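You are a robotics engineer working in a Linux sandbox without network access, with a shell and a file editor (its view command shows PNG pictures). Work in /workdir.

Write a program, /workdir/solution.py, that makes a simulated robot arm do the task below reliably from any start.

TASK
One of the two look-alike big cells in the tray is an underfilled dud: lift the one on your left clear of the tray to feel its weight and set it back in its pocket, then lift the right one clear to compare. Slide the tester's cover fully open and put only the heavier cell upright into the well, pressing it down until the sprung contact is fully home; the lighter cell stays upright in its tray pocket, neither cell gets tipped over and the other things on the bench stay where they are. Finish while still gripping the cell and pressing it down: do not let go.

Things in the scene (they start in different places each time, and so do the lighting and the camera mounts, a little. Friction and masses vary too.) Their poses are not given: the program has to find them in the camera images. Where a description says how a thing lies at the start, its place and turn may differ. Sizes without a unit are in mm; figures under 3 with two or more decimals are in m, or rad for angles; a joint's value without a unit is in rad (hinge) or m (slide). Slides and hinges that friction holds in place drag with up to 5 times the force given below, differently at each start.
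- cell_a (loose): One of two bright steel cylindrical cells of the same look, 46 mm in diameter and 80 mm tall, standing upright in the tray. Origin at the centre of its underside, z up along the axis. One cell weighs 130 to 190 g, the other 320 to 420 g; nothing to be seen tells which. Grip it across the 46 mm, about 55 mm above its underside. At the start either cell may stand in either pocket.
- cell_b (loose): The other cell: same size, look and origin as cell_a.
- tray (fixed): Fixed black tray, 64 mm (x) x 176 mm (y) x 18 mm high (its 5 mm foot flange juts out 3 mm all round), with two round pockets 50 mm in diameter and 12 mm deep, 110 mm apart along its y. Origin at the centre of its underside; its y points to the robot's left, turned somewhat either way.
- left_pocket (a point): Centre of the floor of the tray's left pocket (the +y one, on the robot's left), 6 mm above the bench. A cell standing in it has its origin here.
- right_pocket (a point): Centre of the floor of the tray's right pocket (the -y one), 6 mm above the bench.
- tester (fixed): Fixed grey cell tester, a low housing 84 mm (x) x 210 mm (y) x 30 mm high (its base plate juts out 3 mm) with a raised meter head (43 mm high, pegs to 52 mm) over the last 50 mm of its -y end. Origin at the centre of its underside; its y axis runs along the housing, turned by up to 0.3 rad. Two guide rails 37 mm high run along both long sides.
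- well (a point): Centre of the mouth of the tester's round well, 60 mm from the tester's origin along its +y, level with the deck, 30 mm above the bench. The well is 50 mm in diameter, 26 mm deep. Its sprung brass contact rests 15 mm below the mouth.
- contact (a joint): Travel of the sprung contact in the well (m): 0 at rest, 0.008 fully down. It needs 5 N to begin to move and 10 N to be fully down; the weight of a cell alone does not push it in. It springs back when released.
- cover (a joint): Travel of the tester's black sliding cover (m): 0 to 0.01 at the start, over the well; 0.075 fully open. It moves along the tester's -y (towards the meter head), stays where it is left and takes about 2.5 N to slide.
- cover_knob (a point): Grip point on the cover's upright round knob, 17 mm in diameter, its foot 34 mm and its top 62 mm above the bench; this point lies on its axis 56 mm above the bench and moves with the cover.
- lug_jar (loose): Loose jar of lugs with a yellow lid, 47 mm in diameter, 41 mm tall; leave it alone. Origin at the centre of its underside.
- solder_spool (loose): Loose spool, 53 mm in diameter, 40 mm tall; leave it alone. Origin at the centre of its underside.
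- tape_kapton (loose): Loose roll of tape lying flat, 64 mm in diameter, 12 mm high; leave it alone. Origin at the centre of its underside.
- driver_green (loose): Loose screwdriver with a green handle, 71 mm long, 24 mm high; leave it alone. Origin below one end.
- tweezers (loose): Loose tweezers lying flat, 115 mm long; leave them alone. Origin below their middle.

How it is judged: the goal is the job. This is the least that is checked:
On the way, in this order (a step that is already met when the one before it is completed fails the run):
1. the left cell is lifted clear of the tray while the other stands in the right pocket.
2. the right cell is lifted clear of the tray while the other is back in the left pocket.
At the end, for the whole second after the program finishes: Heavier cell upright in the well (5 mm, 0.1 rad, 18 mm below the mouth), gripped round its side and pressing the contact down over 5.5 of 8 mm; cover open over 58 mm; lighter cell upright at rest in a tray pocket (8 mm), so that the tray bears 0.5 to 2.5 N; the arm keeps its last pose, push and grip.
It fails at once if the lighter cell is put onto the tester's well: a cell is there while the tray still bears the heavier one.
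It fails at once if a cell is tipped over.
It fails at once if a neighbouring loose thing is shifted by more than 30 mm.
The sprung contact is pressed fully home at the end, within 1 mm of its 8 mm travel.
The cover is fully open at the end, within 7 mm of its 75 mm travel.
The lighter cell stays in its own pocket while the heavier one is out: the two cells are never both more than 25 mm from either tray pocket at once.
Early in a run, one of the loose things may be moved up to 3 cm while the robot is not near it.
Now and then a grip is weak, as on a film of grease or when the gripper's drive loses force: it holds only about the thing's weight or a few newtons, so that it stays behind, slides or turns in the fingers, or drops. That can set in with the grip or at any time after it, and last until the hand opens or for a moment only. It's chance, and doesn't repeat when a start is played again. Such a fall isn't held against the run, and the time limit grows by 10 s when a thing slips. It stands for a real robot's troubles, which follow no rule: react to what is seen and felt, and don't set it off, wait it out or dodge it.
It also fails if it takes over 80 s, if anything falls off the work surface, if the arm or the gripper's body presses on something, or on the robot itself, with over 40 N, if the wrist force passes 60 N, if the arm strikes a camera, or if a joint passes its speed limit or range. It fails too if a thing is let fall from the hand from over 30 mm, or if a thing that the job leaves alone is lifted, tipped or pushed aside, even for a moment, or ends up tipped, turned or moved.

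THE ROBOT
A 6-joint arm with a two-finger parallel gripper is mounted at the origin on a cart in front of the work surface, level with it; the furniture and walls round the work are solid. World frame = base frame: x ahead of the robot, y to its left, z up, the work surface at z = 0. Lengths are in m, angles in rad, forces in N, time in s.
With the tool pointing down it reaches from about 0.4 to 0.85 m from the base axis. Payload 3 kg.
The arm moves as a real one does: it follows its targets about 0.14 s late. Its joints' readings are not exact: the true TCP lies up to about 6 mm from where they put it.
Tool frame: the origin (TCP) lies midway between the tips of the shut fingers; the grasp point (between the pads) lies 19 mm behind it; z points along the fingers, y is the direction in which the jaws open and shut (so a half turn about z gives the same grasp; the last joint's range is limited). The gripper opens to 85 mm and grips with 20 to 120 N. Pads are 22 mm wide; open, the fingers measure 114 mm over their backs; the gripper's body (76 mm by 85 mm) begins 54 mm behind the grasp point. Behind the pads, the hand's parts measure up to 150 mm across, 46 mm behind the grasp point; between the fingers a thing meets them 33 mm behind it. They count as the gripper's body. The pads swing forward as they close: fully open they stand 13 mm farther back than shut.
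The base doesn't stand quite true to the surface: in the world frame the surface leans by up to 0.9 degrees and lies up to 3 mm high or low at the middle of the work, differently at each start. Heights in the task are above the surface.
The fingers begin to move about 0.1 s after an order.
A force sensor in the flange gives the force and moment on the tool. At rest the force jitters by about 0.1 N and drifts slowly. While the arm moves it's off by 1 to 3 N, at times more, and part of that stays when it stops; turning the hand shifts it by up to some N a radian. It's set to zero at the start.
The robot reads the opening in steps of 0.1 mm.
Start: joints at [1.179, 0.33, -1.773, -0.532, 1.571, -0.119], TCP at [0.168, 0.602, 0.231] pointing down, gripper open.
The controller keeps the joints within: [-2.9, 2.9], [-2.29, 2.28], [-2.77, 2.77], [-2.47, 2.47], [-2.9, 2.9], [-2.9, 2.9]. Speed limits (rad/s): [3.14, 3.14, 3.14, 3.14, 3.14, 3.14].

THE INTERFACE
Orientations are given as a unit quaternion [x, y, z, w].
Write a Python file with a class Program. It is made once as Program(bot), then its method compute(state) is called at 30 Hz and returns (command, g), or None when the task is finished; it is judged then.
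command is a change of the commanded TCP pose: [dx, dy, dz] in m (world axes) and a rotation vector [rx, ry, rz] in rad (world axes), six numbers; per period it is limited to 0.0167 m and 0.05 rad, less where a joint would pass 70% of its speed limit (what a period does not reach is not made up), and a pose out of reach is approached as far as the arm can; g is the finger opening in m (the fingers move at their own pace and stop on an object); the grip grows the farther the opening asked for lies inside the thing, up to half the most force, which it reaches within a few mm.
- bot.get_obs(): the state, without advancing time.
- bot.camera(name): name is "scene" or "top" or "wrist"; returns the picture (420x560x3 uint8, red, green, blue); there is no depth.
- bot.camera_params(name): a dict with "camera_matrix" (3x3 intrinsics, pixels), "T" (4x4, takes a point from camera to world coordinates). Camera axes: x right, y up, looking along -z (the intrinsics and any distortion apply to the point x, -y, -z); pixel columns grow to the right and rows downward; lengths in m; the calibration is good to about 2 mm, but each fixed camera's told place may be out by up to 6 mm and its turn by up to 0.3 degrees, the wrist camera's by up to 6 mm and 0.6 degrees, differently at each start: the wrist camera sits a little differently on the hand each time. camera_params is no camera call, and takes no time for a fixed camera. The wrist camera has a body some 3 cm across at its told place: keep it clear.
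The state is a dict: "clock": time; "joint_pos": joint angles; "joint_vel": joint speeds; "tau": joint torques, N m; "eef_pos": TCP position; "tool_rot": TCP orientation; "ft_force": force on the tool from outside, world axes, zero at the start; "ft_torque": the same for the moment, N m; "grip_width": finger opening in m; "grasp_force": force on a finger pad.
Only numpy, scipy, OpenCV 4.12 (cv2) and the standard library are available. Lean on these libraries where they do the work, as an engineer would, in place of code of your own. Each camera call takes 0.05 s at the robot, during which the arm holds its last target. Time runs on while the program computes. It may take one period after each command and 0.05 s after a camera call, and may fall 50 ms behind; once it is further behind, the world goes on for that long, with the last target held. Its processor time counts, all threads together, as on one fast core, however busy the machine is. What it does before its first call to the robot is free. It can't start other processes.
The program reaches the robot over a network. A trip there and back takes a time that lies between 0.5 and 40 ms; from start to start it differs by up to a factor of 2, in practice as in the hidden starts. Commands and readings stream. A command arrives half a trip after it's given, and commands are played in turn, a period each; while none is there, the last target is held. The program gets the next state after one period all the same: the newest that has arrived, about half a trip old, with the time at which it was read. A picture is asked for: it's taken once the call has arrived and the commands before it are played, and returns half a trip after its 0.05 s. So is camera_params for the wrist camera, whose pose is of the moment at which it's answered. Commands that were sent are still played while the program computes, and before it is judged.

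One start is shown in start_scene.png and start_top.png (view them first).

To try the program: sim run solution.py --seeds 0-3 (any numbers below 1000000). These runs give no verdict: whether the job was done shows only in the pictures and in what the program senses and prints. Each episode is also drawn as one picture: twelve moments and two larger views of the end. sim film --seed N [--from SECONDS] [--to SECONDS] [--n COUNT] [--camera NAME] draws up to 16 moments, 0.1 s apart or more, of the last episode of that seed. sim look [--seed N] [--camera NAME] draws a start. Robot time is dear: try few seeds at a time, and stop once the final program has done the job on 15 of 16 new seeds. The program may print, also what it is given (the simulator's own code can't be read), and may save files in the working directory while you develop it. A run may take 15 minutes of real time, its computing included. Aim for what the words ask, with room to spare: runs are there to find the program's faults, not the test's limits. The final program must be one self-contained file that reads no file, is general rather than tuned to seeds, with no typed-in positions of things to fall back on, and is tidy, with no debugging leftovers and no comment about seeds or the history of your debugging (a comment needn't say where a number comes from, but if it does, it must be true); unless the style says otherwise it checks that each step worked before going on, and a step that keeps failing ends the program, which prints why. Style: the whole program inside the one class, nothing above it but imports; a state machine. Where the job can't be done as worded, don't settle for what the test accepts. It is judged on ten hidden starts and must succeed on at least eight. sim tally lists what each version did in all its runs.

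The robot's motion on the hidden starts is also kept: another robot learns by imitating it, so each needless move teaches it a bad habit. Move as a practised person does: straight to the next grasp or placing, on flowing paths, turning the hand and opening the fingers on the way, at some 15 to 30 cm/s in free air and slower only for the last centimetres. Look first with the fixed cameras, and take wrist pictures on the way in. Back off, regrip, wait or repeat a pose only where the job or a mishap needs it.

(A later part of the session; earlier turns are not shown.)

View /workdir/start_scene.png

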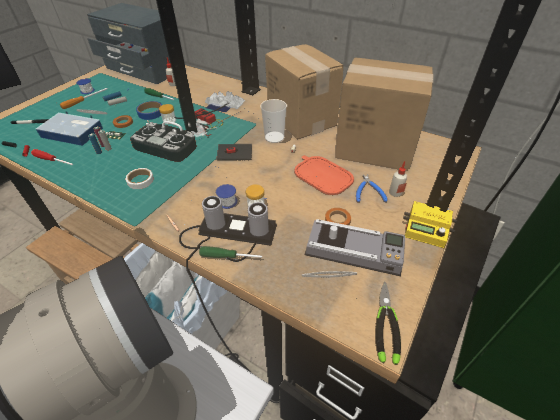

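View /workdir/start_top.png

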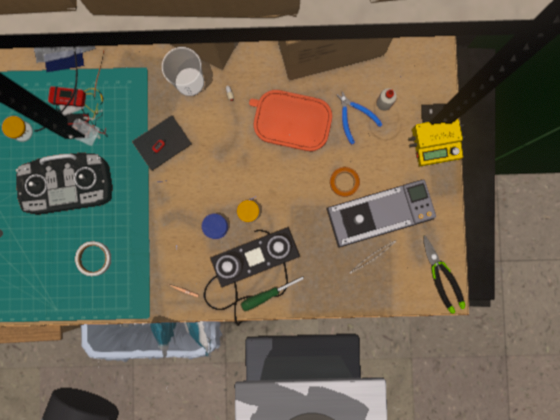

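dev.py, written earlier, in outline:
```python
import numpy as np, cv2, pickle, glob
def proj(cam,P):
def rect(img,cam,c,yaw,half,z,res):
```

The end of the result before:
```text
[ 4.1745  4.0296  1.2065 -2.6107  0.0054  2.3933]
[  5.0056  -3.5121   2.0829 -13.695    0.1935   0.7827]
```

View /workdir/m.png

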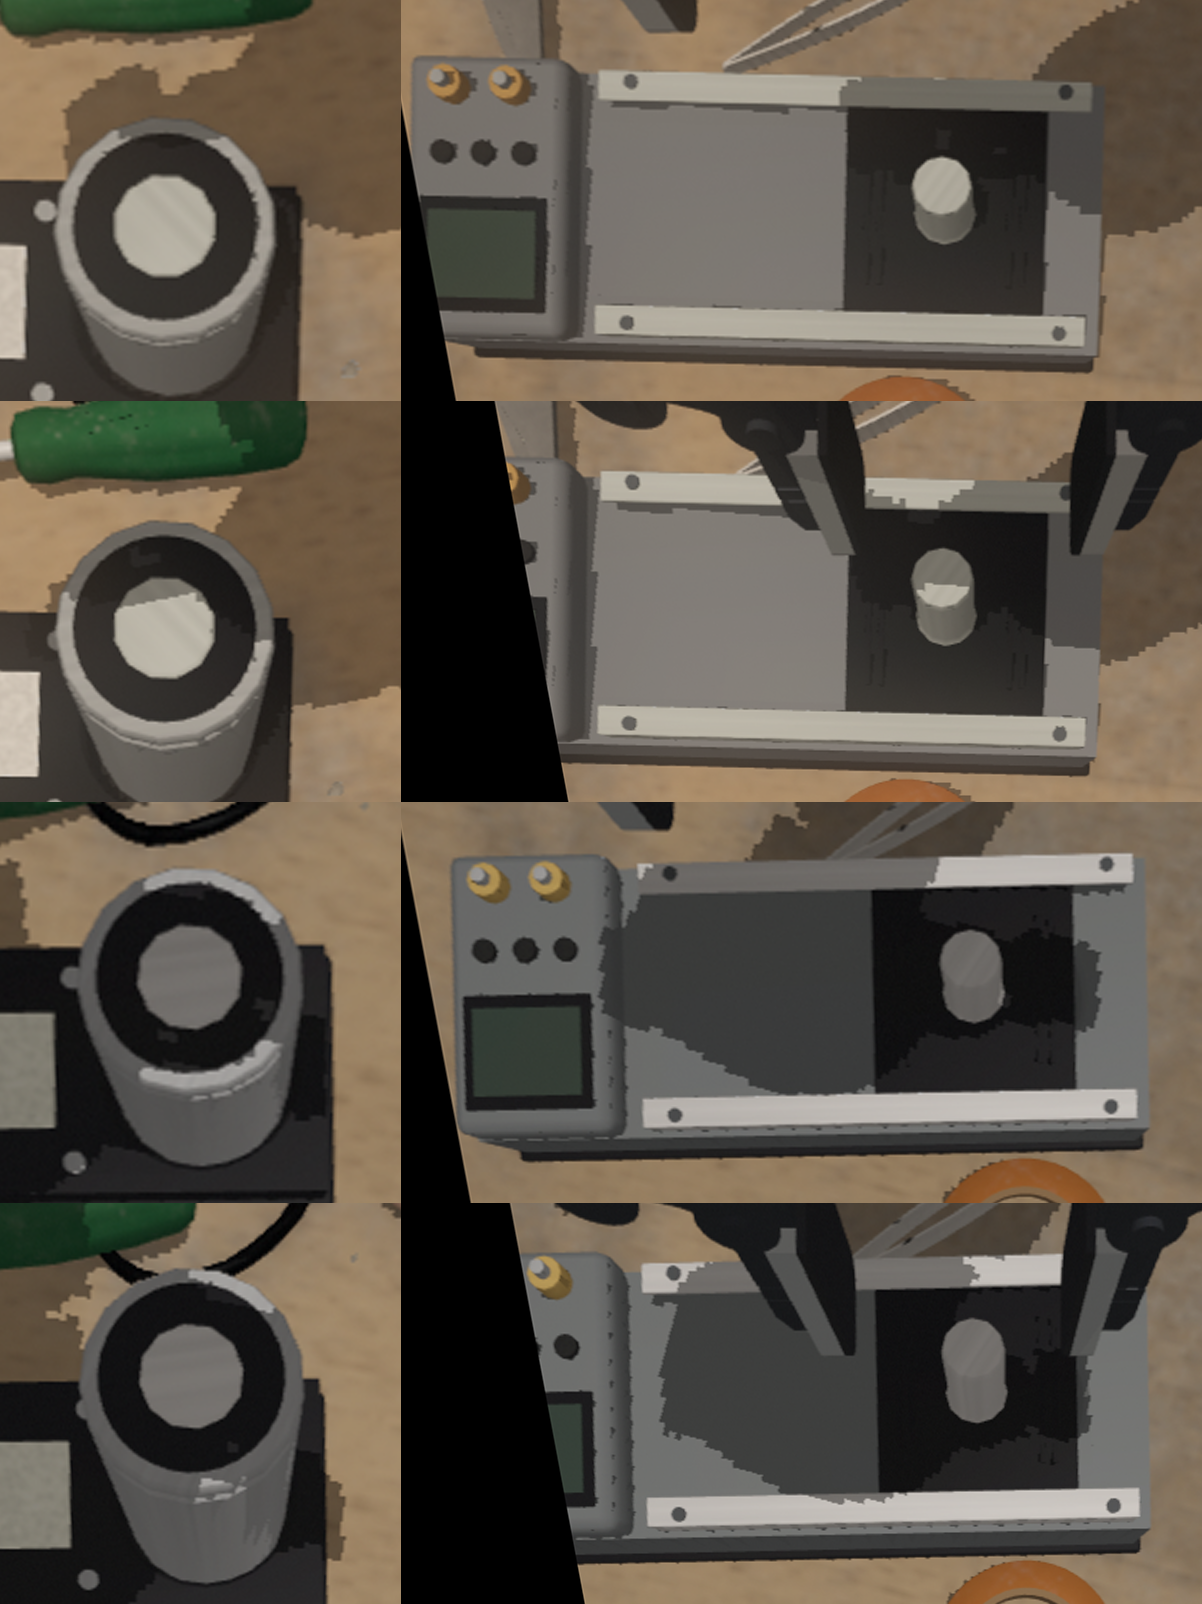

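```bash
cd /workdir; cat > solution.py <<'E'
from collections import deque

import cv2
import numpy as np
from numpy.lib.stride_tricks import sliding_window_view
from scipy.optimize import least_squares
from scipy.spatial.transform import Rotation


class Program:
    """Weighs two cells, opens the tester's cover and presses the heavier cell into the well.

    A state machine. Each state is a generator that yields once per control period and
    returns the name of the next state. Poses of things are [x, y, z, rx, ry, rz], poses of
    the hand [x, y, z, yaw]; units are m, rad, N and s.
    """

    RATE = 30
    TRIES = 4
    LEFT, RIGHT = 0, 1
    SIDES = ("left", "right")

    CELL_WIDTH = 0.046
    CELL_HEIGHT = 0.080
    CELL_TOP = 0.086            # above the bench, standing in a pocket
    CELL_SPACING = 0.110
    GRIP_DEPTH = 0.044          # TCP below the top of a gripped cell
    POCKET_DEPTH = 0.012
    WEIGH_LIFT = 0.040

    DECK = 0.030
    WELL_Y = 0.060
    CONTACT_DEPTH = 0.015
    CONTACT_TRAVEL = 0.008
    COVER_TRAVEL = 0.075
    KNOB_GRIP = 0.041           # TCP above the bench
    PRESS_FORCE = 16.0

    OPEN_CELL, SHUT_CELL = 0.068, 0.036
    OPEN_KNOB, SHUT_KNOB = 0.040, 0.016

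    FAST, SLOW = 0.28, 0.025
    SHUTTER_AGE = 0.05          # how much older a picture is than the state that follows it

    def __init__(self, bot):
        cv2.setNumThreads(1)
        self.bot = bot
        self.make_marks()
        self.obs = None
        self.forces = deque(maxlen=self.RATE)
        self.cmd = self.goal = None     # hand pose commanded so far, and when all strokes end
        self.strokes = []
        self.opening = 0.085
        self.failures = {}

        self.side = self.LEFT
        self.weights = {}
        self.cover_open = False
        self.state = "survey"
        self.steps = self.survey()

    def compute(self, state):
        self.obs = state
        self.forces.append(np.r_[state["ft_force"], state["ft_torque"]])
        while self.state not in ("done", "failed"):
            try:
                next(self.steps)
                return self.next_command(), self.opening
            except StopIteration as end:
                self.state = end.value
                if self.state not in ("done", "failed"):
                    self.steps = getattr(self, self.state)()
        return None

    def say(self, text):
        print(f"{self.obs['clock']:5.1f} s {self.state}: {text}")

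    def fail(self, why):
        self.say(f"giving up: {why}")
        return "failed"

    def retry(self, why, state):
        """The state that mends a mishap, or "failed" once that mishap keeps coming back."""
        self.failures[why] = self.failures.get(why, 0) + 1
        if self.failures[why] > self.TRIES:
            return self.fail(why)
        self.say(why)
        return state

    # ------------------------------------------------------------------ states

    def survey(self):
        """Find the cells and the tester from above, and the wrist camera's place on the hand."""
        wrist = self.bot.camera_params("wrist")
        self.lens = np.array(wrist["camera_matrix"])
        hand = self.hand_frame(self.obs)
        self.mount = self.told_mount = np.linalg.inv(hand) @ wrist["T"]
        self.cmd = np.r_[hand[:3, 3], np.arctan2(hand[1, 0], hand[0, 0])]
        self.goal = self.cmd.copy()
        self.calibrated = False

        image, top = self.bot.camera("top"), self.bot.camera_params("top")
        self.cells, self.tester = self.spot_cells(image, top), self.spot_tester(image, top)
        if self.cells is None or self.tester is None:
            yield from self.wait(0.2)
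            return self.retry("the top camera does not show both cells and the tester", "survey")
        across = self.cells[self.LEFT] - self.cells[self.RIGHT]
        self.tray_yaw = np.arctan2(-across[0], across[1])
        return "reach_cell"

    def reach_cell(self):
        """Fly to the cell whose turn it is and lower the open fingers round it."""
        top = self.cells[self.side]
        if self.calibrated:
            self.opening = self.OPEN_CELL
            yield from self.fly(top, self.tray_yaw, top[2] + 0.008, top[2] + 0.035, 0.03)
        else:
            yield from self.fly(top, self.tray_yaw, 0.0, top[2] + 0.085, 0.07)
        self.move(z=top[2] - self.GRIP_DEPTH, speed=0.11)
        yield from self.until(lambda: self.distance(self.tcp(), top) < 0.003 or not self.strokes)

        gray, hand = self.look()
        if not self.calibrated and not self.calibrate(gray):
            self.halt()
            return self.retry("the finger pads are not seen", "reach_cell")
        pose = self.find_cell(gray, hand, top, 0.025)
        if pose is None:
            self.halt()
            return self.retry("the cell is not seen in its pocket", "reach_cell")
        if not self.calibrated:
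            self.calibrated = True
            shift = pose[:3] - top
            self.cells += shift
            self.tester[:3] += shift
        self.cells[self.side] = pose[:3]
        return "grip_cell"

    def grip_cell(self):
        top = self.cells[self.side]
        if not (yield from self.take(top)):
            return self.retry("the fingers did not close on the cell", "grip_cell")
        return "carry" if self.cover_open else "weigh"

    def weigh(self):
        """Lift the cell clear of the tray and read the force it adds."""
        self.counter_stiction(+1)
        self.move(z=self.goal[2] + self.WEIGH_LIFT, speed=0.08)
        yield from self.finish()
        yield from self.wait(0.6)
        weight = self.unloaded[2] - self.wrench(0.35)[2]
        if not self.check_hold():
            return self.retry("the cell slipped while it was weighed", "set_down")
        self.weights[self.side] = weight
        self.say(f"the {self.SIDES[self.side]} cell weighs {weight:.2f} N")
        return "set_down"

    def set_down(self):
        """Stand the cell back in its pocket and let go."""
        top = self.cells[self.side]
        self.counter_stiction(-1)
        self.move(xy=top[:2] - self.foot_offset()[:2])
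        floor = top[2] - self.CELL_HEIGHT - self.foot_offset()[2]
        yield from self.lower(floor + 0.0003, 0.04)
        yield from self.until(lambda: self.tcp()[2] < floor + 0.001, 0.3)
        yield from self.release(self.OPEN_CELL)
        if self.side not in self.weights:
            return "grip_cell"
        if self.side == self.LEFT:
            self.side = self.RIGHT
            return "reach_cell"
        self.side = max(self.weights, key=self.weights.get)
        return "reach_knob"

    def reach_knob(self):
        knob = self.on_tester(self.WELL_Y - 0.005, self.KNOB_GRIP)
        top = self.cells[:, 2].max()
        yield from self.fly(knob, self.tester[5], top + 0.008, top + 0.05, 0.02)
        self.opening = self.OPEN_KNOB
        self.move(z=knob[2], speed=0.11)
        yield from self.until(lambda: self.distance(self.tcp(), knob) < 0.003 or not self.strokes)
        gray, hand = self.look()
        pose = self.find_tester(gray, hand)
        if pose is None:
            self.halt()
            return self.retry("the tester is not seen", "reach_knob")
        self.tester = pose
        self.travel = self.find_cover(gray, hand)
        if self.travel is None:
            self.halt()
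            return self.retry("the cover is not seen", "reach_knob")
        return "slide_cover"

    def slide_cover(self):
        knob = self.on_tester(self.WELL_Y - self.travel, self.KNOB_GRIP)
        self.move(xy=knob[:2], yaw=self.tester[5])
        self.move(z=knob[2])
        yield from self.arrive(0.002)
        yield from self.squeeze(self.SHUT_KNOB)
        end = self.on_tester(self.WELL_Y - self.COVER_TRAVEL, self.KNOB_GRIP)
        self.move(xy=end[:2], z=end[2], speed=0.10)
        yield from self.arrive(0.001)
        self.opening = self.OPEN_KNOB
        yield from self.wait(0.2)
        gray, hand = self.look()
        self.travel = self.find_cover(gray, hand)
        self.say(f"cover at {self.travel}")
        self.cover_open = True
        return "reach_cell"

    def carry(self):
        self.counter_stiction(+1)
        self.move(z=self.goal[2] + 0.06)
        yield from self.finish()
        well = self.on_tester(self.WELL_Y, self.DECK)
        yield from self.fly(well, self.tester[5], 0.12, 0.145, 0.02)
        self.move(z=0.09)
        yield from self.arrive(0.001)
        self.check_hold()
        return "done"

    # ------------------------------------------------------------------ hand skills

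    def take(self, top):
        """Bring the open fingers round the cell with this top centre and grip it."""
        self.opening = self.OPEN_CELL
        self.move(xy=top[:2])
        self.move(z=top[2] - self.GRIP_DEPTH)
        yield from self.arrive(0.0012)
        self.opening = self.SHUT_CELL
        yield from self.wait(0.2)
        self.unloaded = self.wrench(0.25)
        yield from self.squeeze(self.SHUT_CELL)
        self.held = np.array([0.0, 0.0, self.GRIP_DEPTH, 0.0, 0.0, 0.0])
        return abs(self.obs["grip_width"] - self.CELL_WIDTH) < 0.004

    def squeeze(self, opening):
        self.opening = opening
        yield from self.until(lambda: self.obs["grasp_force"] > 3.0, 0.7)
        yield from self.wait(0.1)

    def release(self, opening):
        width = self.obs["grip_width"]
        self.opening = opening
        yield from self.until(lambda: self.obs["grip_width"] > min(width + 0.004, opening - 0.002), 0.6)

    def lower(self, z, speed):
        """Go down to z; stop early and return True if something pushes back."""
        free = self.wrench(0.2)[2]
        self.move(z=z, speed=speed)
        if (yield from self.until(lambda: self.wrench(0.07)[2] > free + 6.0 or not self.strokes)) and self.strokes:
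            self.halt()
            return True
        return False

    def check_hold(self):
        gray, hand = self.look()
        pose = self.find_cell(gray, hand, hand[:3, 3] + self.held[:3], 0.008)
        if pose is None:
            return False
        self.held = np.r_[pose[:3] - hand[:3, 3], pose[3:]]
        return True

    def foot_offset(self):
        """From the TCP to the centre of the held cell's underside."""
        return self.held[:3] - [0, 0, self.CELL_HEIGHT]

    # ------------------------------------------------------------------ motion

    def move(self, xy=None, z=None, yaw=None, speed=FAST):
        """Start a smooth stroke to a new goal; strokes that overlap in time add up."""
        goal = self.goal.copy()
        for part, value in ((slice(0, 2), xy), (2, z), (3, yaw)):
            if value is not None:
                goal[part] = value
        change = goal - self.goal
        cruise = max(np.linalg.norm(change[:3]) / speed, abs(change[3]) / 1.0)
        ramp = min(0.4, 0.15 + 1.5 * speed)
        self.add_stroke(change, self.profile(cruise + ramp, ramp))

    def profile(self, duration, ramp):
        """Each period's share of a stroke: speed up, cruise, slow down."""
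        t = (np.arange(max(2, round(duration * self.RATE))) + 0.5) / self.RATE
        speed = np.sin(np.pi / 2 * np.clip(np.minimum(t, t[::-1]) / min(ramp, duration / 2), 0, 1)) ** 2
        return speed / speed.sum()

    def add_stroke(self, change, shares):
        self.strokes.append(deque(np.outer(shares, change)))
        self.goal = self.goal + change * np.sum(shares)

    def counter_stiction(self, direction):
        """The elbow sticks as a vertical move reverses and the hand veers radially: lean against it."""
        outward = self.cmd[:2] / np.linalg.norm(self.cmd[:2])
        lean = np.interp(np.arange(22) / self.RATE, [0, 0.08, 0.2, 0.3, 0.7], [0, 0, 1, 0.7, 0])
        self.add_stroke(np.r_[0.003 * direction * outward, 0, 0], np.diff(lean))

    def halt(self):
        """Drop all strokes and take back the lead that the command has over the hand."""
        self.strokes = []
        self.goal = self.cmd.copy()
        self.add_stroke(np.r_[self.tcp() - self.cmd[:3], 0], [1.0])

    def next_command(self):
        step = sum((stroke.popleft() for stroke in self.strokes), np.zeros(4))
        self.strokes = [stroke for stroke in self.strokes if stroke]
        self.cmd = self.cmd + step
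        return np.r_[step[:3], 0.0, 0.0, step[3]]

    def fly(self, target, yaw, free, over, near):
        """Arc towards a point: rise to `over`, set off at height `free`, return when `near` it."""
        self.move(z=over)
        yield from self.until(lambda: self.cmd[2] >= free)
        self.move(xy=target[:2], yaw=yaw)
        yield from self.until(lambda: self.distance(self.cmd, target) < near)

    def until(self, condition, timeout=6.0):
        for _ in range(round(timeout * self.RATE)):
            if condition():
                return True
            yield
        return bool(condition())

    def wait(self, duration):
        yield from self.until(lambda: False, duration)

    def finish(self):
        yield from self.until(lambda: not self.strokes)

    def arrive(self, tolerance):
        yield from self.finish()
        yield from self.until(lambda: np.linalg.norm(self.tcp() - self.goal[:3]) < tolerance, 0.6)

    # ------------------------------------------------------------------ readings and geometry

    def tcp(self):
        return np.asarray(self.obs["eef_pos"])

    def wrench(self, duration):
        """Force and moment on the hand, averaged over the last `duration`."""
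        return np.mean(list(self.forces)[-round(duration * self.RATE):], axis=0)

    @staticmethod
    def distance(a, b):
        return np.hypot(a[0] - b[0], a[1] - b[1])

    @staticmethod
    def frame(position, rotation):
        matrix = np.eye(4)
        matrix[:3, :3], matrix[:3, 3] = rotation.as_matrix(), position
        return matrix

    def hand_frame(self, obs):
        return self.frame(obs["eef_pos"], Rotation.from_quat(obs["tool_rot"]))

    @staticmethod
    def place(pose, points):
        return points @ cv2.Rodrigues(pose[3:6])[0].T + pose[:3]

    def on_tester(self, y, z):
        return self.place(self.tester, np.array([0.0, y, z]))

    @staticmethod
    def project(camera, lens, points):
        rays = ((points - camera[:3, 3]) @ camera[:3, :3] * [1, -1, -1]) @ lens.T
        return rays[..., :2] / rays[..., 2:]

    # ------------------------------------------------------------------ top camera

    def match_plan(self, image, params, height, templates):
        """Correlate templates (2 mm a pixel) with the bench as seen in a level plane.

        Yields each template's scores and the world point that belongs to each score.
        """
        x, y = np.meshgrid(np.arange(0.28, 0.76, 0.002), np.arange(-0.42, 0.42, 0.002), indexing="ij")
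        points = np.dstack([x, y, np.full_like(x, height)])
        pixels = self.project(np.array(params["T"]), np.array(params["camera_matrix"]), points)
        plan = cv2.remap(image[..., 2], pixels.astype(np.float32), None, cv2.INTER_LINEAR).astype(np.float32)
        for template in templates:
            rows, cols = np.array(template.shape) // 2
            template = cv2.GaussianBlur(template.astype(np.float32), (0, 0), 0.8)
            yield cv2.matchTemplate(plan, template, cv2.TM_CCOEFF_NORMED), points[rows:-rows, cols:-cols]

    def spot_cells(self, image, params):
        """Top centres of the left and the right cell: two bull's-eyes a pocket spacing apart."""
        radius = np.hypot(*np.mgrid[-24:25:2, -24:25:2])
        template = np.select([radius < 10.3, radius < 18.3, radius < 22.5], [1.0, 0.1, 0.7], 0.15)
        scores, points = next(self.match_plan(image, params, self.CELL_TOP, [template]))
        peaks = (scores == cv2.dilate(scores, np.ones((9, 9)))) & (scores > 0.45)
        found = list(zip(scores[peaks], points[peaks]))
        pairs = [(a + b, p, q) for a, p in found for b, q in found
                 if p[1] - q[1] > 0.07 and abs(self.distance(p, q) - self.CELL_SPACING) < 0.008]
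        return np.array(max(pairs, key=lambda pair: pair[0])[1:]) if pairs else None

    def spot_tester(self, image, params):
        """The tester's pose, from its bright rails and knob, black cover and grey deck."""
        u, v = np.mgrid[-70:71:2, -116:117:2]
        yaws = np.arange(-0.36, 0.37, 0.03)

        def drawing(yaw):
            x, y = abs(u * np.cos(yaw) + v * np.sin(yaw)), v * np.cos(yaw) - u * np.sin(yaw)
            return np.select([np.hypot(x, y - 55) < 8.5, (abs(x - 36) < 5) & (abs(y - 27) < 74),
                              (x < 31) & (abs(y - 55) < 30), (x < 42) & (abs(y) < 105)],
                             [1.0, 1.0, 0.15, 0.55], 0.35)

        matches = self.match_plan(image, params, 0.037, map(drawing, yaws))
        score, point, yaw = max(((scores.max(), points[np.unravel_index(scores.argmax(), scores.shape)], yaw)
                                 for (scores, points), yaw in zip(matches, yaws)), key=lambda match: match[0])
        return np.r_[point[:2], 0.0, 0.0, 0.0, yaw] if score > 0.45 else None

    # ------------------------------------------------------------------ wrist camera

    @staticmethod
    def line_marks(start, end, to_bright, count):
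        """Marks on an edge. A mark is three points: on it, along it, and on its brighter side."""
        points = np.linspace(start, end, count)
        return np.stack([points, points + 0.01 * np.subtract(end, start), points + to_bright], axis=1)

    @staticmethod
    def ring_marks(centre, radius, to_bright, count):
        angles = (np.arange(count) + 0.5) * 2 * np.pi / count
        out, along = (np.c_[np.cos(a), np.sin(a), 0 * a] for a in (angles, angles + 0.01))
        return np.stack([out * radius, along * radius, out * (radius + to_bright)], axis=1) + centre

    def make_marks(self):
        """The edges that the wrist camera looks for, each in its own thing's frame (given in mm)."""
        line, ring = self.line_marks, self.ring_marks
        pad = np.vstack([line((-7, 42.2, -13.3), (7, 42.2, -13.3), (0, -0.7, 0), 12),
                         line((10.8, 43.2, -13.3), (10.8, 45.7, -13.3), (0, 0, 1.5), 12),
                         line((-10.8, 43.1, -17), (-10.8, 43.1, -34), (0, -0.7, 0), 12),
                         line((10.8, 45.1, -16), (10.8, 45.1, -47), (0, 0.7, 0), 12),
                         line((10.8, 50.3, -29), (10.8, 50.3, -46), (0, -0.7, 0), 12)])
        self.pad_marks = np.vstack([pad, pad * [1, -1, 1]]) / 1000
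        self.cell_marks = np.vstack([ring((0, 0, 0), 10.2, -1.8, 36), ring((0, 0, 0), 18.3, 1.8, 60)]) / 1000
        self.screw_marks = np.vstack([ring((x, y, 37), 2.3, 1.3, 12)
                                      for x in (-36.5, 36.5) for y in (-37, 93)]) / 1000
        self.cover_marks = np.vstack([line((-20, 30, 34), (26, 30, 34), (0, 1.5, 0), 12),
                                      line((-20, -30, 34), (26, -30, 34), (0, -1.5, 0), 12),
                                      ring((0, 0, 62), 8.5, -1.5, 24)[6:18]]) / 1000

    def look(self):
        """A wrist picture in grey, and the hand's frame when it was taken."""
        before = self.bot.get_obs()
        image = self.bot.camera("wrist")
        after = self.bot.get_obs()
        share = np.clip(1 - self.SHUTTER_AGE / max(after["clock"] - before["clock"], 1e-3), 0, 1)
        turns = Rotation.from_quat([before["tool_rot"], after["tool_rot"]])
        position = (1 - share) * np.array(before["eef_pos"]) + share * np.array(after["eef_pos"])
        gray = cv2.GaussianBlur(cv2.cvtColor(image, cv2.COLOR_RGB2GRAY).astype(np.float32), (0, 0), 0.6)
        return gray, self.frame(position, turns.mean([1 - share, share]))

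    def align(self, gray, marks, view, starts, spread, search):
        """Fit the parameters of view(parameters, points) so that the marks lie on the picture's edges.

        The best of `starts`, shifted by up to `search` pixels, is refined by least squares, with
        `spread` as the prior. Returns the parameters and the share of the marks that found an edge.
        """
        size = np.array(gray.shape[::-1])
        windows = sliding_window_view(np.log(np.pad(gray, search, "edge") + 10), (2 * search + 1,) * 2)
        best = (-np.inf, None, None)
        for start in starts:
            on, _, bright = view(start, marks).swapaxes(0, 1)
            high, low = (np.clip(np.rint(p), 0, size - 1).astype(int) for p in (bright, 2 * on - bright))
            score = np.clip(windows[high[:, 1], high[:, 0]] - windows[low[:, 1], low[:, 0]], -0.5, 0.5).mean(0)
            if score.max() > best[0]:
                best = (score.max(), start, np.array(np.unravel_index(score.argmax(), score.shape))[::-1] - search)
        _, start, shift = best

        def misfit(parameters):
            gaps = ((view(parameters, marks[seen, 0]) - edges[seen]) * normals[seen]).sum(1)
            return np.r_[gaps, (parameters - start) / spread]

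        parameters = start
        for reach in (4, 2):
            on, along, bright = view(parameters, marks).swapaxes(0, 1)
            normals = (along - on)[:, ::-1] * [1, -1]
            normals *= (np.sign(((bright - on) * normals).sum(1)) / np.linalg.norm(normals, axis=1))[:, None]
            offsets = np.arange(-reach - 1, reach + 1.1, 0.25)
            probes = (on + shift)[:, None] + offsets[:, None] * normals[:, None]
            profiles = cv2.remap(gray, probes.astype(np.float32), None, cv2.INTER_LINEAR,
                                 borderMode=cv2.BORDER_REPLICATE)
            steps = profiles[:, 8:] - profiles[:, :-8]
            edges = probes[np.arange(len(marks)), steps.argmax(1) + 4]
            seen = (steps.max(1) > 6) & ((edges > 2) & (edges < size - 3)).all(1)
            parameters = least_squares(misfit, parameters, x_scale=spread, loss="soft_l1", f_scale=0.5,
                                       ftol=1e-3, max_nfev=12).x
            shift = 0
        return parameters, np.sum(np.abs(misfit(parameters)[:seen.sum()]) < 1.0) / len(marks)

    def calibrate(self, gray):
        """Correct the wrist camera's place on the hand from where it sees the fully open pads."""
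        def mount(error):
            told = self.told_mount
            return self.frame(told[:3, 3] + error[:3], Rotation.from_rotvec(error[3:]) * Rotation.from_matrix(told[:3, :3]))

        error, share = self.align(gray, self.pad_marks, lambda e, points: self.project(mount(e), self.lens, points),
                                  [np.zeros(6)], np.repeat([0.005, 0.0025], 3), 40)
        self.mount = mount(error)
        return share > 0.55

    def viewer(self, hand):
        camera = hand @ self.mount
        return lambda pose, points: self.project(camera, self.lens, self.place(pose, points))

    def find_cell(self, gray, hand, top, doubt):
        """Pose of the top of the cell that is within `doubt` of `top`, or None."""
        search = round(doubt * self.lens[0, 0] / np.linalg.norm((hand @ self.mount)[:3, 3] - top))
        starts = [np.r_[top + [0, 0, dz], 0, 0, 0] for dz in (-0.007, 0.0, 0.007)]
        pose, share = self.align(gray, self.cell_marks, self.viewer(hand), starts,
                                 np.array([0.05, 0.05, 0.05, 0.01, 0.01, 1e-4]), search)
        return pose if share > 0.5 else None

    def find_tester(self, gray, hand):
        """The tester's pose from the four screws in its rails, or None."""
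        starts = [self.tester + [0, 0, dz, 0, 0, turn] for dz in (-0.004, 0, 0.004) for turn in (-0.02, 0, 0.02)]
        pose, share = self.align(gray, self.screw_marks, self.viewer(hand), starts,
                                 np.array([0.05, 0.05, 0.02, 0.005, 0.005, 0.05]), 25)
        return pose if share > 0.55 else None

    def find_cover(self, gray, hand):
        """The cover's travel from its two ends and its knob, or None."""
        view = self.viewer(hand)
        travel, share = self.align(gray, self.cover_marks,
                                   lambda t, points: view(self.tester, points + [0, self.WELL_Y - t[0], 0]),
                                   np.arange(-0.002, 0.079, 0.001)[:, None], np.array([0.01]), 0)
        return travel[0] if share > 0.3 else None
E
cat > wrap.py <<'E'


import pickle as _pk, time as _tm
_Base = Program
class _Bot:
    def __init__(s, bot, o): s.b=bot; s.o=o
    def get_obs(s): return s.b.get_obs()
    def camera_params(s,n):
        p=s.b.camera_params(n); s.o._params[n]=p; return p
    def camera(s,n):
        a=s.b.get_obs(); im=s.b.camera(n); s.o._pics.append(dict(name=n,im=im,before=a,after=s.b.get_obs(),state=s.o.state,fits=[])); return im
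class Program(_Base):
    def __init__(s, bot):
        s._log=[]; s._pics=[]; s._params={}
        super().__init__(_Bot(bot,s))
    def align(s,gray,marks,view,starts,spread,search):
        t=_tm.process_time()
        p,share=super().align(gray,marks,view,starts,spread,search)
        nm=[k for k,v in vars(s).items() if v is marks]
        s._pics[-1]['fits'].append((nm,p,share,view(p,marks[:,0])))
        if VERBOSE: print('   fit %.1f'%s.obs['clock'],nm,np.round(p*1e3,1).tolist(),round(share,2),'%dms'%((_tm.process_time()-t)*1e3))
        return p,share
    def compute(s, st):
        r=super().compute(st)
        s._log.append(dict(st,cmd=s.cmd.copy(),g=s.opening,state=s.state))
        if r is None:
            fn='data/run_%d.pkl'%(_tm.time()*1000%1e9); print(fn)
            _pk.dump(dict(log=s._log,pics=s._pics,params=s._params,mount=s.mount,told=s.told_mount),open(fn,'wb'))
        return r
VERBOSE=True
E
cat > t9.py <<'E'
from dev import *
from solution import Program
import time
D=[pickle.load(open(f,'rb')) for f in sorted(glob.glob('data/p1_*'))]
p=Program(None);top=D[0][1][1][2]
for i in range(40):
    im=cv2.imread(f'looks/top_{i}.png')[...,::-1].copy();t=time.time()
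    c=p.spot_cells(im,top);T=p.spot_tester(im,top);print(i,None if c is None else c[:,:2].ravel(),T if T is None else T[[0,1,5]],round(time.time()-t,2))
A=p.align
def al(*a):
    t=time.time();r=A(*a);print('   ',(r[0]*1e3).round(1),round(r[1],2),int((time.time()-t)*1e3),'ms');return r
p.align=al
G=lambda im:cv2.GaussianBlur(cv2.cvtColor(im,cv2.COLOR_RGB2GRAY).astype(np.float32),(0,0),.6)
for log,pics in D:
    p.lens=pics[0][2]['camera_matrix'];p.told_mount=np.linalg.inv(p.hand_frame(pics[0][3]))@pics[0][2]['T']
    c=p.spot_cells(*pics[1][1:3]);p.tester=p.spot_tester(*pics[1][1:3]);print(c,p.tester)
    for k in (0,3,2): p.calibrate(G(pics[k][1]))
    for k in (2,3): q=p.find_cell(G(pics[k][1]),p.hand_frame(pics[k][3]),c[0],.025)
    p.tester[:3]+=q[:3]-c[0];print(p.tester)
    for k in (4,5):
        p.tester=p.find_tester(G(pics[k][1]),p.hand_frame(pics[k][3]));p.find_cover(G(pics[k][1]),p.hand_frame(pics[k][3]))
E
python3 t9.py
```

```text
0 [0.42  0.192 0.44  0.084] [ 0.47  -0.156  0.27 ] 0.1
1 [0.458 0.17  0.438 0.062] [ 0.48  -0.156  0.09 ] 0.09
2 [0.484 0.232 0.464 0.126] [ 0.518 -0.056  0.3  ] 0.09
3 [0.456 0.112 0.462 0.002] [ 0.5   -0.178 -0.12 ] 0.09
4 [0.464 0.192 0.474 0.082] [ 0.452 -0.128  0.3  ] 0.08
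5 [0.512 0.25  0.498 0.144] [ 0.398 -0.054 -0.06 ] 0.08
6 [0.498 0.196 0.484 0.088] [ 0.478 -0.128 -0.3  ] 0.09
7 [0.516 0.284 0.5   0.174] [ 0.438 -0.054  0.3  ] 0.09
8 [0.404 0.176 0.436 0.072] [ 0.396 -0.124 -0.15 ] 0.09
9 [0.416 0.146 0.452 0.044] [ 0.488 -0.15  -0.15 ] 0.09
10 [0.52  0.2   0.502 0.096] [ 0.464 -0.09  -0.21 ] 0.09
11 [0.448 0.132 0.418 0.026] [ 0.436 -0.19   0.09 ] 0.09
12 [0.464 0.19  0.464 0.084] [ 0.44  -0.096 -0.06 ] 0.09
13 [0.456 0.206 0.472 0.098] [ 0.478 -0.17  -0.21 ] 0.09
14 [0.4   0.13  0.44  0.028] [ 0.472 -0.196 -0.15 ] 0.09
15 [0.5   0.14  0.498 0.032] [ 0.472 -0.152  0.21 ] 0.08
16 [0.466 0.104 0.476 0.   ] [ 0.5   -0.188  0.09 ] 0.09
17 [0.482 0.22  0.488 0.11 ] [ 0.512 -0.148  0.03 ] 0.09
18 [0.472 0.196 0.418 0.102] [ 0.47  -0.098  0.12 ] 0.09
19 [0.502 0.156 0.456 0.06 ] [ 0.48 -0.14 -0.03] 0.09
20 [0.482 0.188 0.438 0.09 ] [ 0.454 -0.17   0.18 ] 0.09
21 [0.442 0.228 0.394 0.132] [ 0.386 -0.048 -0.21 ] 0.09
22 [0.454 0.128 0.462 0.022] [ 0.44  -0.178 -0.09 ] 0.09
23 [0.528 0.25  0.498 0.146] [ 0.428 -0.086 -0.03 ] 0.09
24 [0.424 0.134 0.436 0.026] [ 0.496 -0.218 -0.3  ] 0.08
25 [0.468 0.152 0.47  0.044] [ 0.488 -0.172  0.03 ] 0.09
26 [0.424 0.152 0.45  0.048] [ 0.47  -0.136  0.   ] 0.09
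27 [0.44  0.12  0.418 0.016] [ 0.5   -0.156  0.12 ] 0.09
28 [0.48  0.204 0.434 0.106] [ 0.428 -0.084  0.24 ] 0.09
29 [0.474 0.154 0.48  0.046] [ 0.472 -0.164  0.18 ] 0.09
30 [0.424 0.13  0.45  0.024] [ 0.474 -0.17   0.03 ] 0.09
31 [0.516 0.172 0.472 0.074] [ 0.46  -0.156 -0.15 ] 0.09
32 [0.404 0.21  0.412 0.1  ] [ 0.422 -0.074 -0.09 ] 0.09
33 [0.42  0.13  0.408 0.024] [ 0.454 -0.178  0.18 ] 0.09
34 [0.428 0.2   0.468 0.1  ] [ 0.484 -0.088  0.24 ] 0.09
35 [0.426 0.144 0.442 0.038] [ 0.458 -0.188 -0.3  ] 0.09
36 [0.464 0.114 0.404 0.024] [ 0.478 -0.192 -0.21 ] 0.09
37 [0.488 0.232 0.496 0.124] [ 0.436 -0.156 -0.18 ] 0.09
38 [0.42  0.192 0.462 0.092] [ 0.396 -0.106 -0.09 ] 0.09
39 [0.516 0.174 0.472 0.076] [ 0.472 -0.194  0.03 ] 0.09
[[0.458 0.17  0.086]
 [0.438 0.062 0.086]] [ 0.48  -0.156  0.     0.     0.     0.09 ]
    [ 3.9  4.1  2.1 -3.2  0.1  3.6] 0.86 36 ms
    [ 4.2  4.   1.1 -2.9  0.1  2.2] 0.98 32 ms
    [ 4.2  4.1  1.2 -2.   0.1  2.5] 0.98 31 ms
    [462.7 162.4  88.7  -0.6   1.    0. ] 0.99 31 ms
    [462.7 162.3  86.6  -0.   12.2  -0. ] 0.99 40 ms
[ 0.4847 -0.1637  0.0006  0.      0.      0.09  ]
    [ 482.3 -165.3   -0.6   -1.4   -0.4   75.8] 0.94 15 ms
    [2.1] 0.36 13 ms
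    [ 482.2 -165.2   -1.    -4.2    2.2   76.6] 0.79 12 ms
    [2.] 0.31 13 ms
[[0.448 0.208 0.086]
 [0.47  0.1   0.086]] [ 0.506 -0.138  0.     0.     0.     0.27 ]
    [  4.7  -3.4   2.9 -13.8   0.3   2.1] 0.84 30 ms
    [  5.   -3.5   2.1 -13.8   0.3   0.7] 0.98 28 ms
    [  5.   -3.5   2.1 -13.6   0.2   0.6] 0.99 28 ms
    [445.7 206.   91.8  -0.3   3.2   0. ] 0.97 18 ms
    [445.8 206.3  90.3  -0.5  10.5  -0. ] 0.96 31 ms
[ 0.5038 -0.1397  0.0043  0.      0.      0.27  ]
    [ 502.1 -136.5    1.2   -0.2   -6.1  280.4] 0.83 17 ms
    [7.2] 0.56 13 ms
    [ 501.9 -136.2    0.4    1.7   -5.9  282.8] 0.75 15 ms
    [7.2] 0.5 13 ms
```

```bash
cd /workdir; python3 - <<'E'
s=open('solution.py').read()
s=s.replace('''        self.calibrated = False

        image''','''        self.calibrated = False
        if not self.calibrate(self.look()[0]):
            return self.retry("the wrist camera does not show the finger pads", "survey")

        image''')
s=s.replace('''        if not self.calibrated and not self.calibrate(gray):
            self.halt()
            return self.retry("the finger pads are not seen", "reach_cell")
''','')
s=s.replace("share > 0.3 else","share > 0.2 else")
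open('solution.py','w').write(s)
E
cat > go.sh <<'E'
cat solution.py wrap.py $2 > dbg.py; sim run dbg.py --seeds $1
E
cat > show.py <<'E'
import sys
from dev import *
def load(k=-1):
    import os
    return pickle.load(open(sorted(glob.glob('data/run_*'),key=os.path.getmtime)[k] if abs(k)<999 else f'data/run_{k}.pkl','rb'))
if __name__=='__main__':
    d=load(int(sys.argv[1]));a,b=(map(float,sys.argv[2:4]) if len(sys.argv)>2 else (0,99))
    log=[s for s in d['log'] if a<=s['clock']<=b];g=lambda k:np.array([s[k] for s in log]);t=g('clock');P=g('eef_pos');C=g('cmd')
    print([(round(y['clock'],1),y['state']) for x,y in zip(log,log[1:]) if x['state']!=y['state']])
    F=g('ft_force');M=g('ft_torque');sp=np.linalg.norm(np.gradient(P,t+np.arange(len(t))*1e-6,axis=0),axis=1)
    plot(t,[('xy err mm',((P-C[:,:3])[:,:2]*1e3).clip(-6,6)),('z',np.c_[C[:,2],P[:,2]].clip(0,.17)),('speed',sp),('Fxy',F[:,:2]-np.median(F[:,:2],0)),('Fz',F[:,2]),('M',M),('grip',np.c_[g('g')*1e3,g('grip_width')*1e3,g('grasp_force')])],W=1900,H=230)
    ims=[]
    for p in d['pics']:
        if p['name']!='wrist' or not a<=p['after']['clock']<=b: continue
        im=((p['im'][...,::-1]/255.)**.7*255).astype(np.uint8).copy()
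        for f in p['fits']:
            for u in f[3]: cv2.circle(im,tuple(np.rint(u).astype(int)),0,(0,0,255),-1)
        cv2.putText(im,'%s %.1f'%(p['state'],p['after']['clock']),(5,15),0,.5,(255,255,255));ims.append(im)
    while len(ims)%3: ims.append(ims[0]*0)
    if ims: cv2.imwrite('m2.png',np.vstack([np.hstack(ims[i:i+3]) for i in range(0,len(ims),3)]))
E
bash go.sh 1; python3 show.py -1
```

View /workdir/m.png

View /workdir/m2.png

```text
seed 1: ran (26.52 s)
  peaks (forces smoothed over 0.04 s; joint_speed as a share of its limit): {'wrist_N': 26.18, 'joint_speed': 0.37}
  printed:
       fit 0.0 ['pad_marks'] [3.9, 4.2, 2.0, -2.9, 0.4, 4.1] 0.86 42ms
       fit 3.5 ['cell_marks'] [462.7, 162.4, 83.6, -1.2, 28.3, -0.0] 0.84 76ms
       fit 6.0 ['cell_marks'] [463.6, 162.5, 123.6, 1.2, 29.2, -0.0] 0.65 18ms
      6.0 s weigh: the left cell weighs 3.55 N
       fit 8.9 ['cell_marks'] [442.0, 54.4, 85.4, 0.0, 18.6, -0.0] 0.95 30ms
       fit 11.7 ['cell_marks'] [441.9, 54.6, 123.7, 0.7, 36.9, -0.0] 0.7 18ms
     11.7 s weigh: the right cell weighs 2.25 N
       fit 14.9 ['screw_marks'] [482.4, -165.8, -2.1, -1.9, 0.0, 75.4] 0.81 15ms
       fit 14.9 ['cover_marks'] [2.1] 0.36 12ms
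       fit 18.1 ['cover_marks'] [31.4] 0.17 12ms
     18.1 s slide_cover: cover at None
       fit 20.9 ['cell_marks'] [462.4, 162.6, 83.5, -0.1, 33.0, 0.0] 0.69 57ms
       fit 25.1 ['cell_marks'] [478.1, -105.8, 134.0, -2.9, 32.7, -0.0] 0.66 7ms
    data/run_221611289.pkl
seed 1 drawn, picture: /workdir/pics/film_6_1.png
1 run
[(3.5, 'grip_cell'), (4.7, 'weigh'), (6.0, 'set_down'), (7.6, 'reach_cell'), (8.9, 'grip_cell'), (10.4, 'weigh'), (11.7, 'set_down'), (13.3, 'reach_knob'), (14.9, 'slide_cover'), (18.1, 'reach_cell'), (20.9, 'grip_cell'), (21.8, 'carry'), (25.1, 'done')]
```

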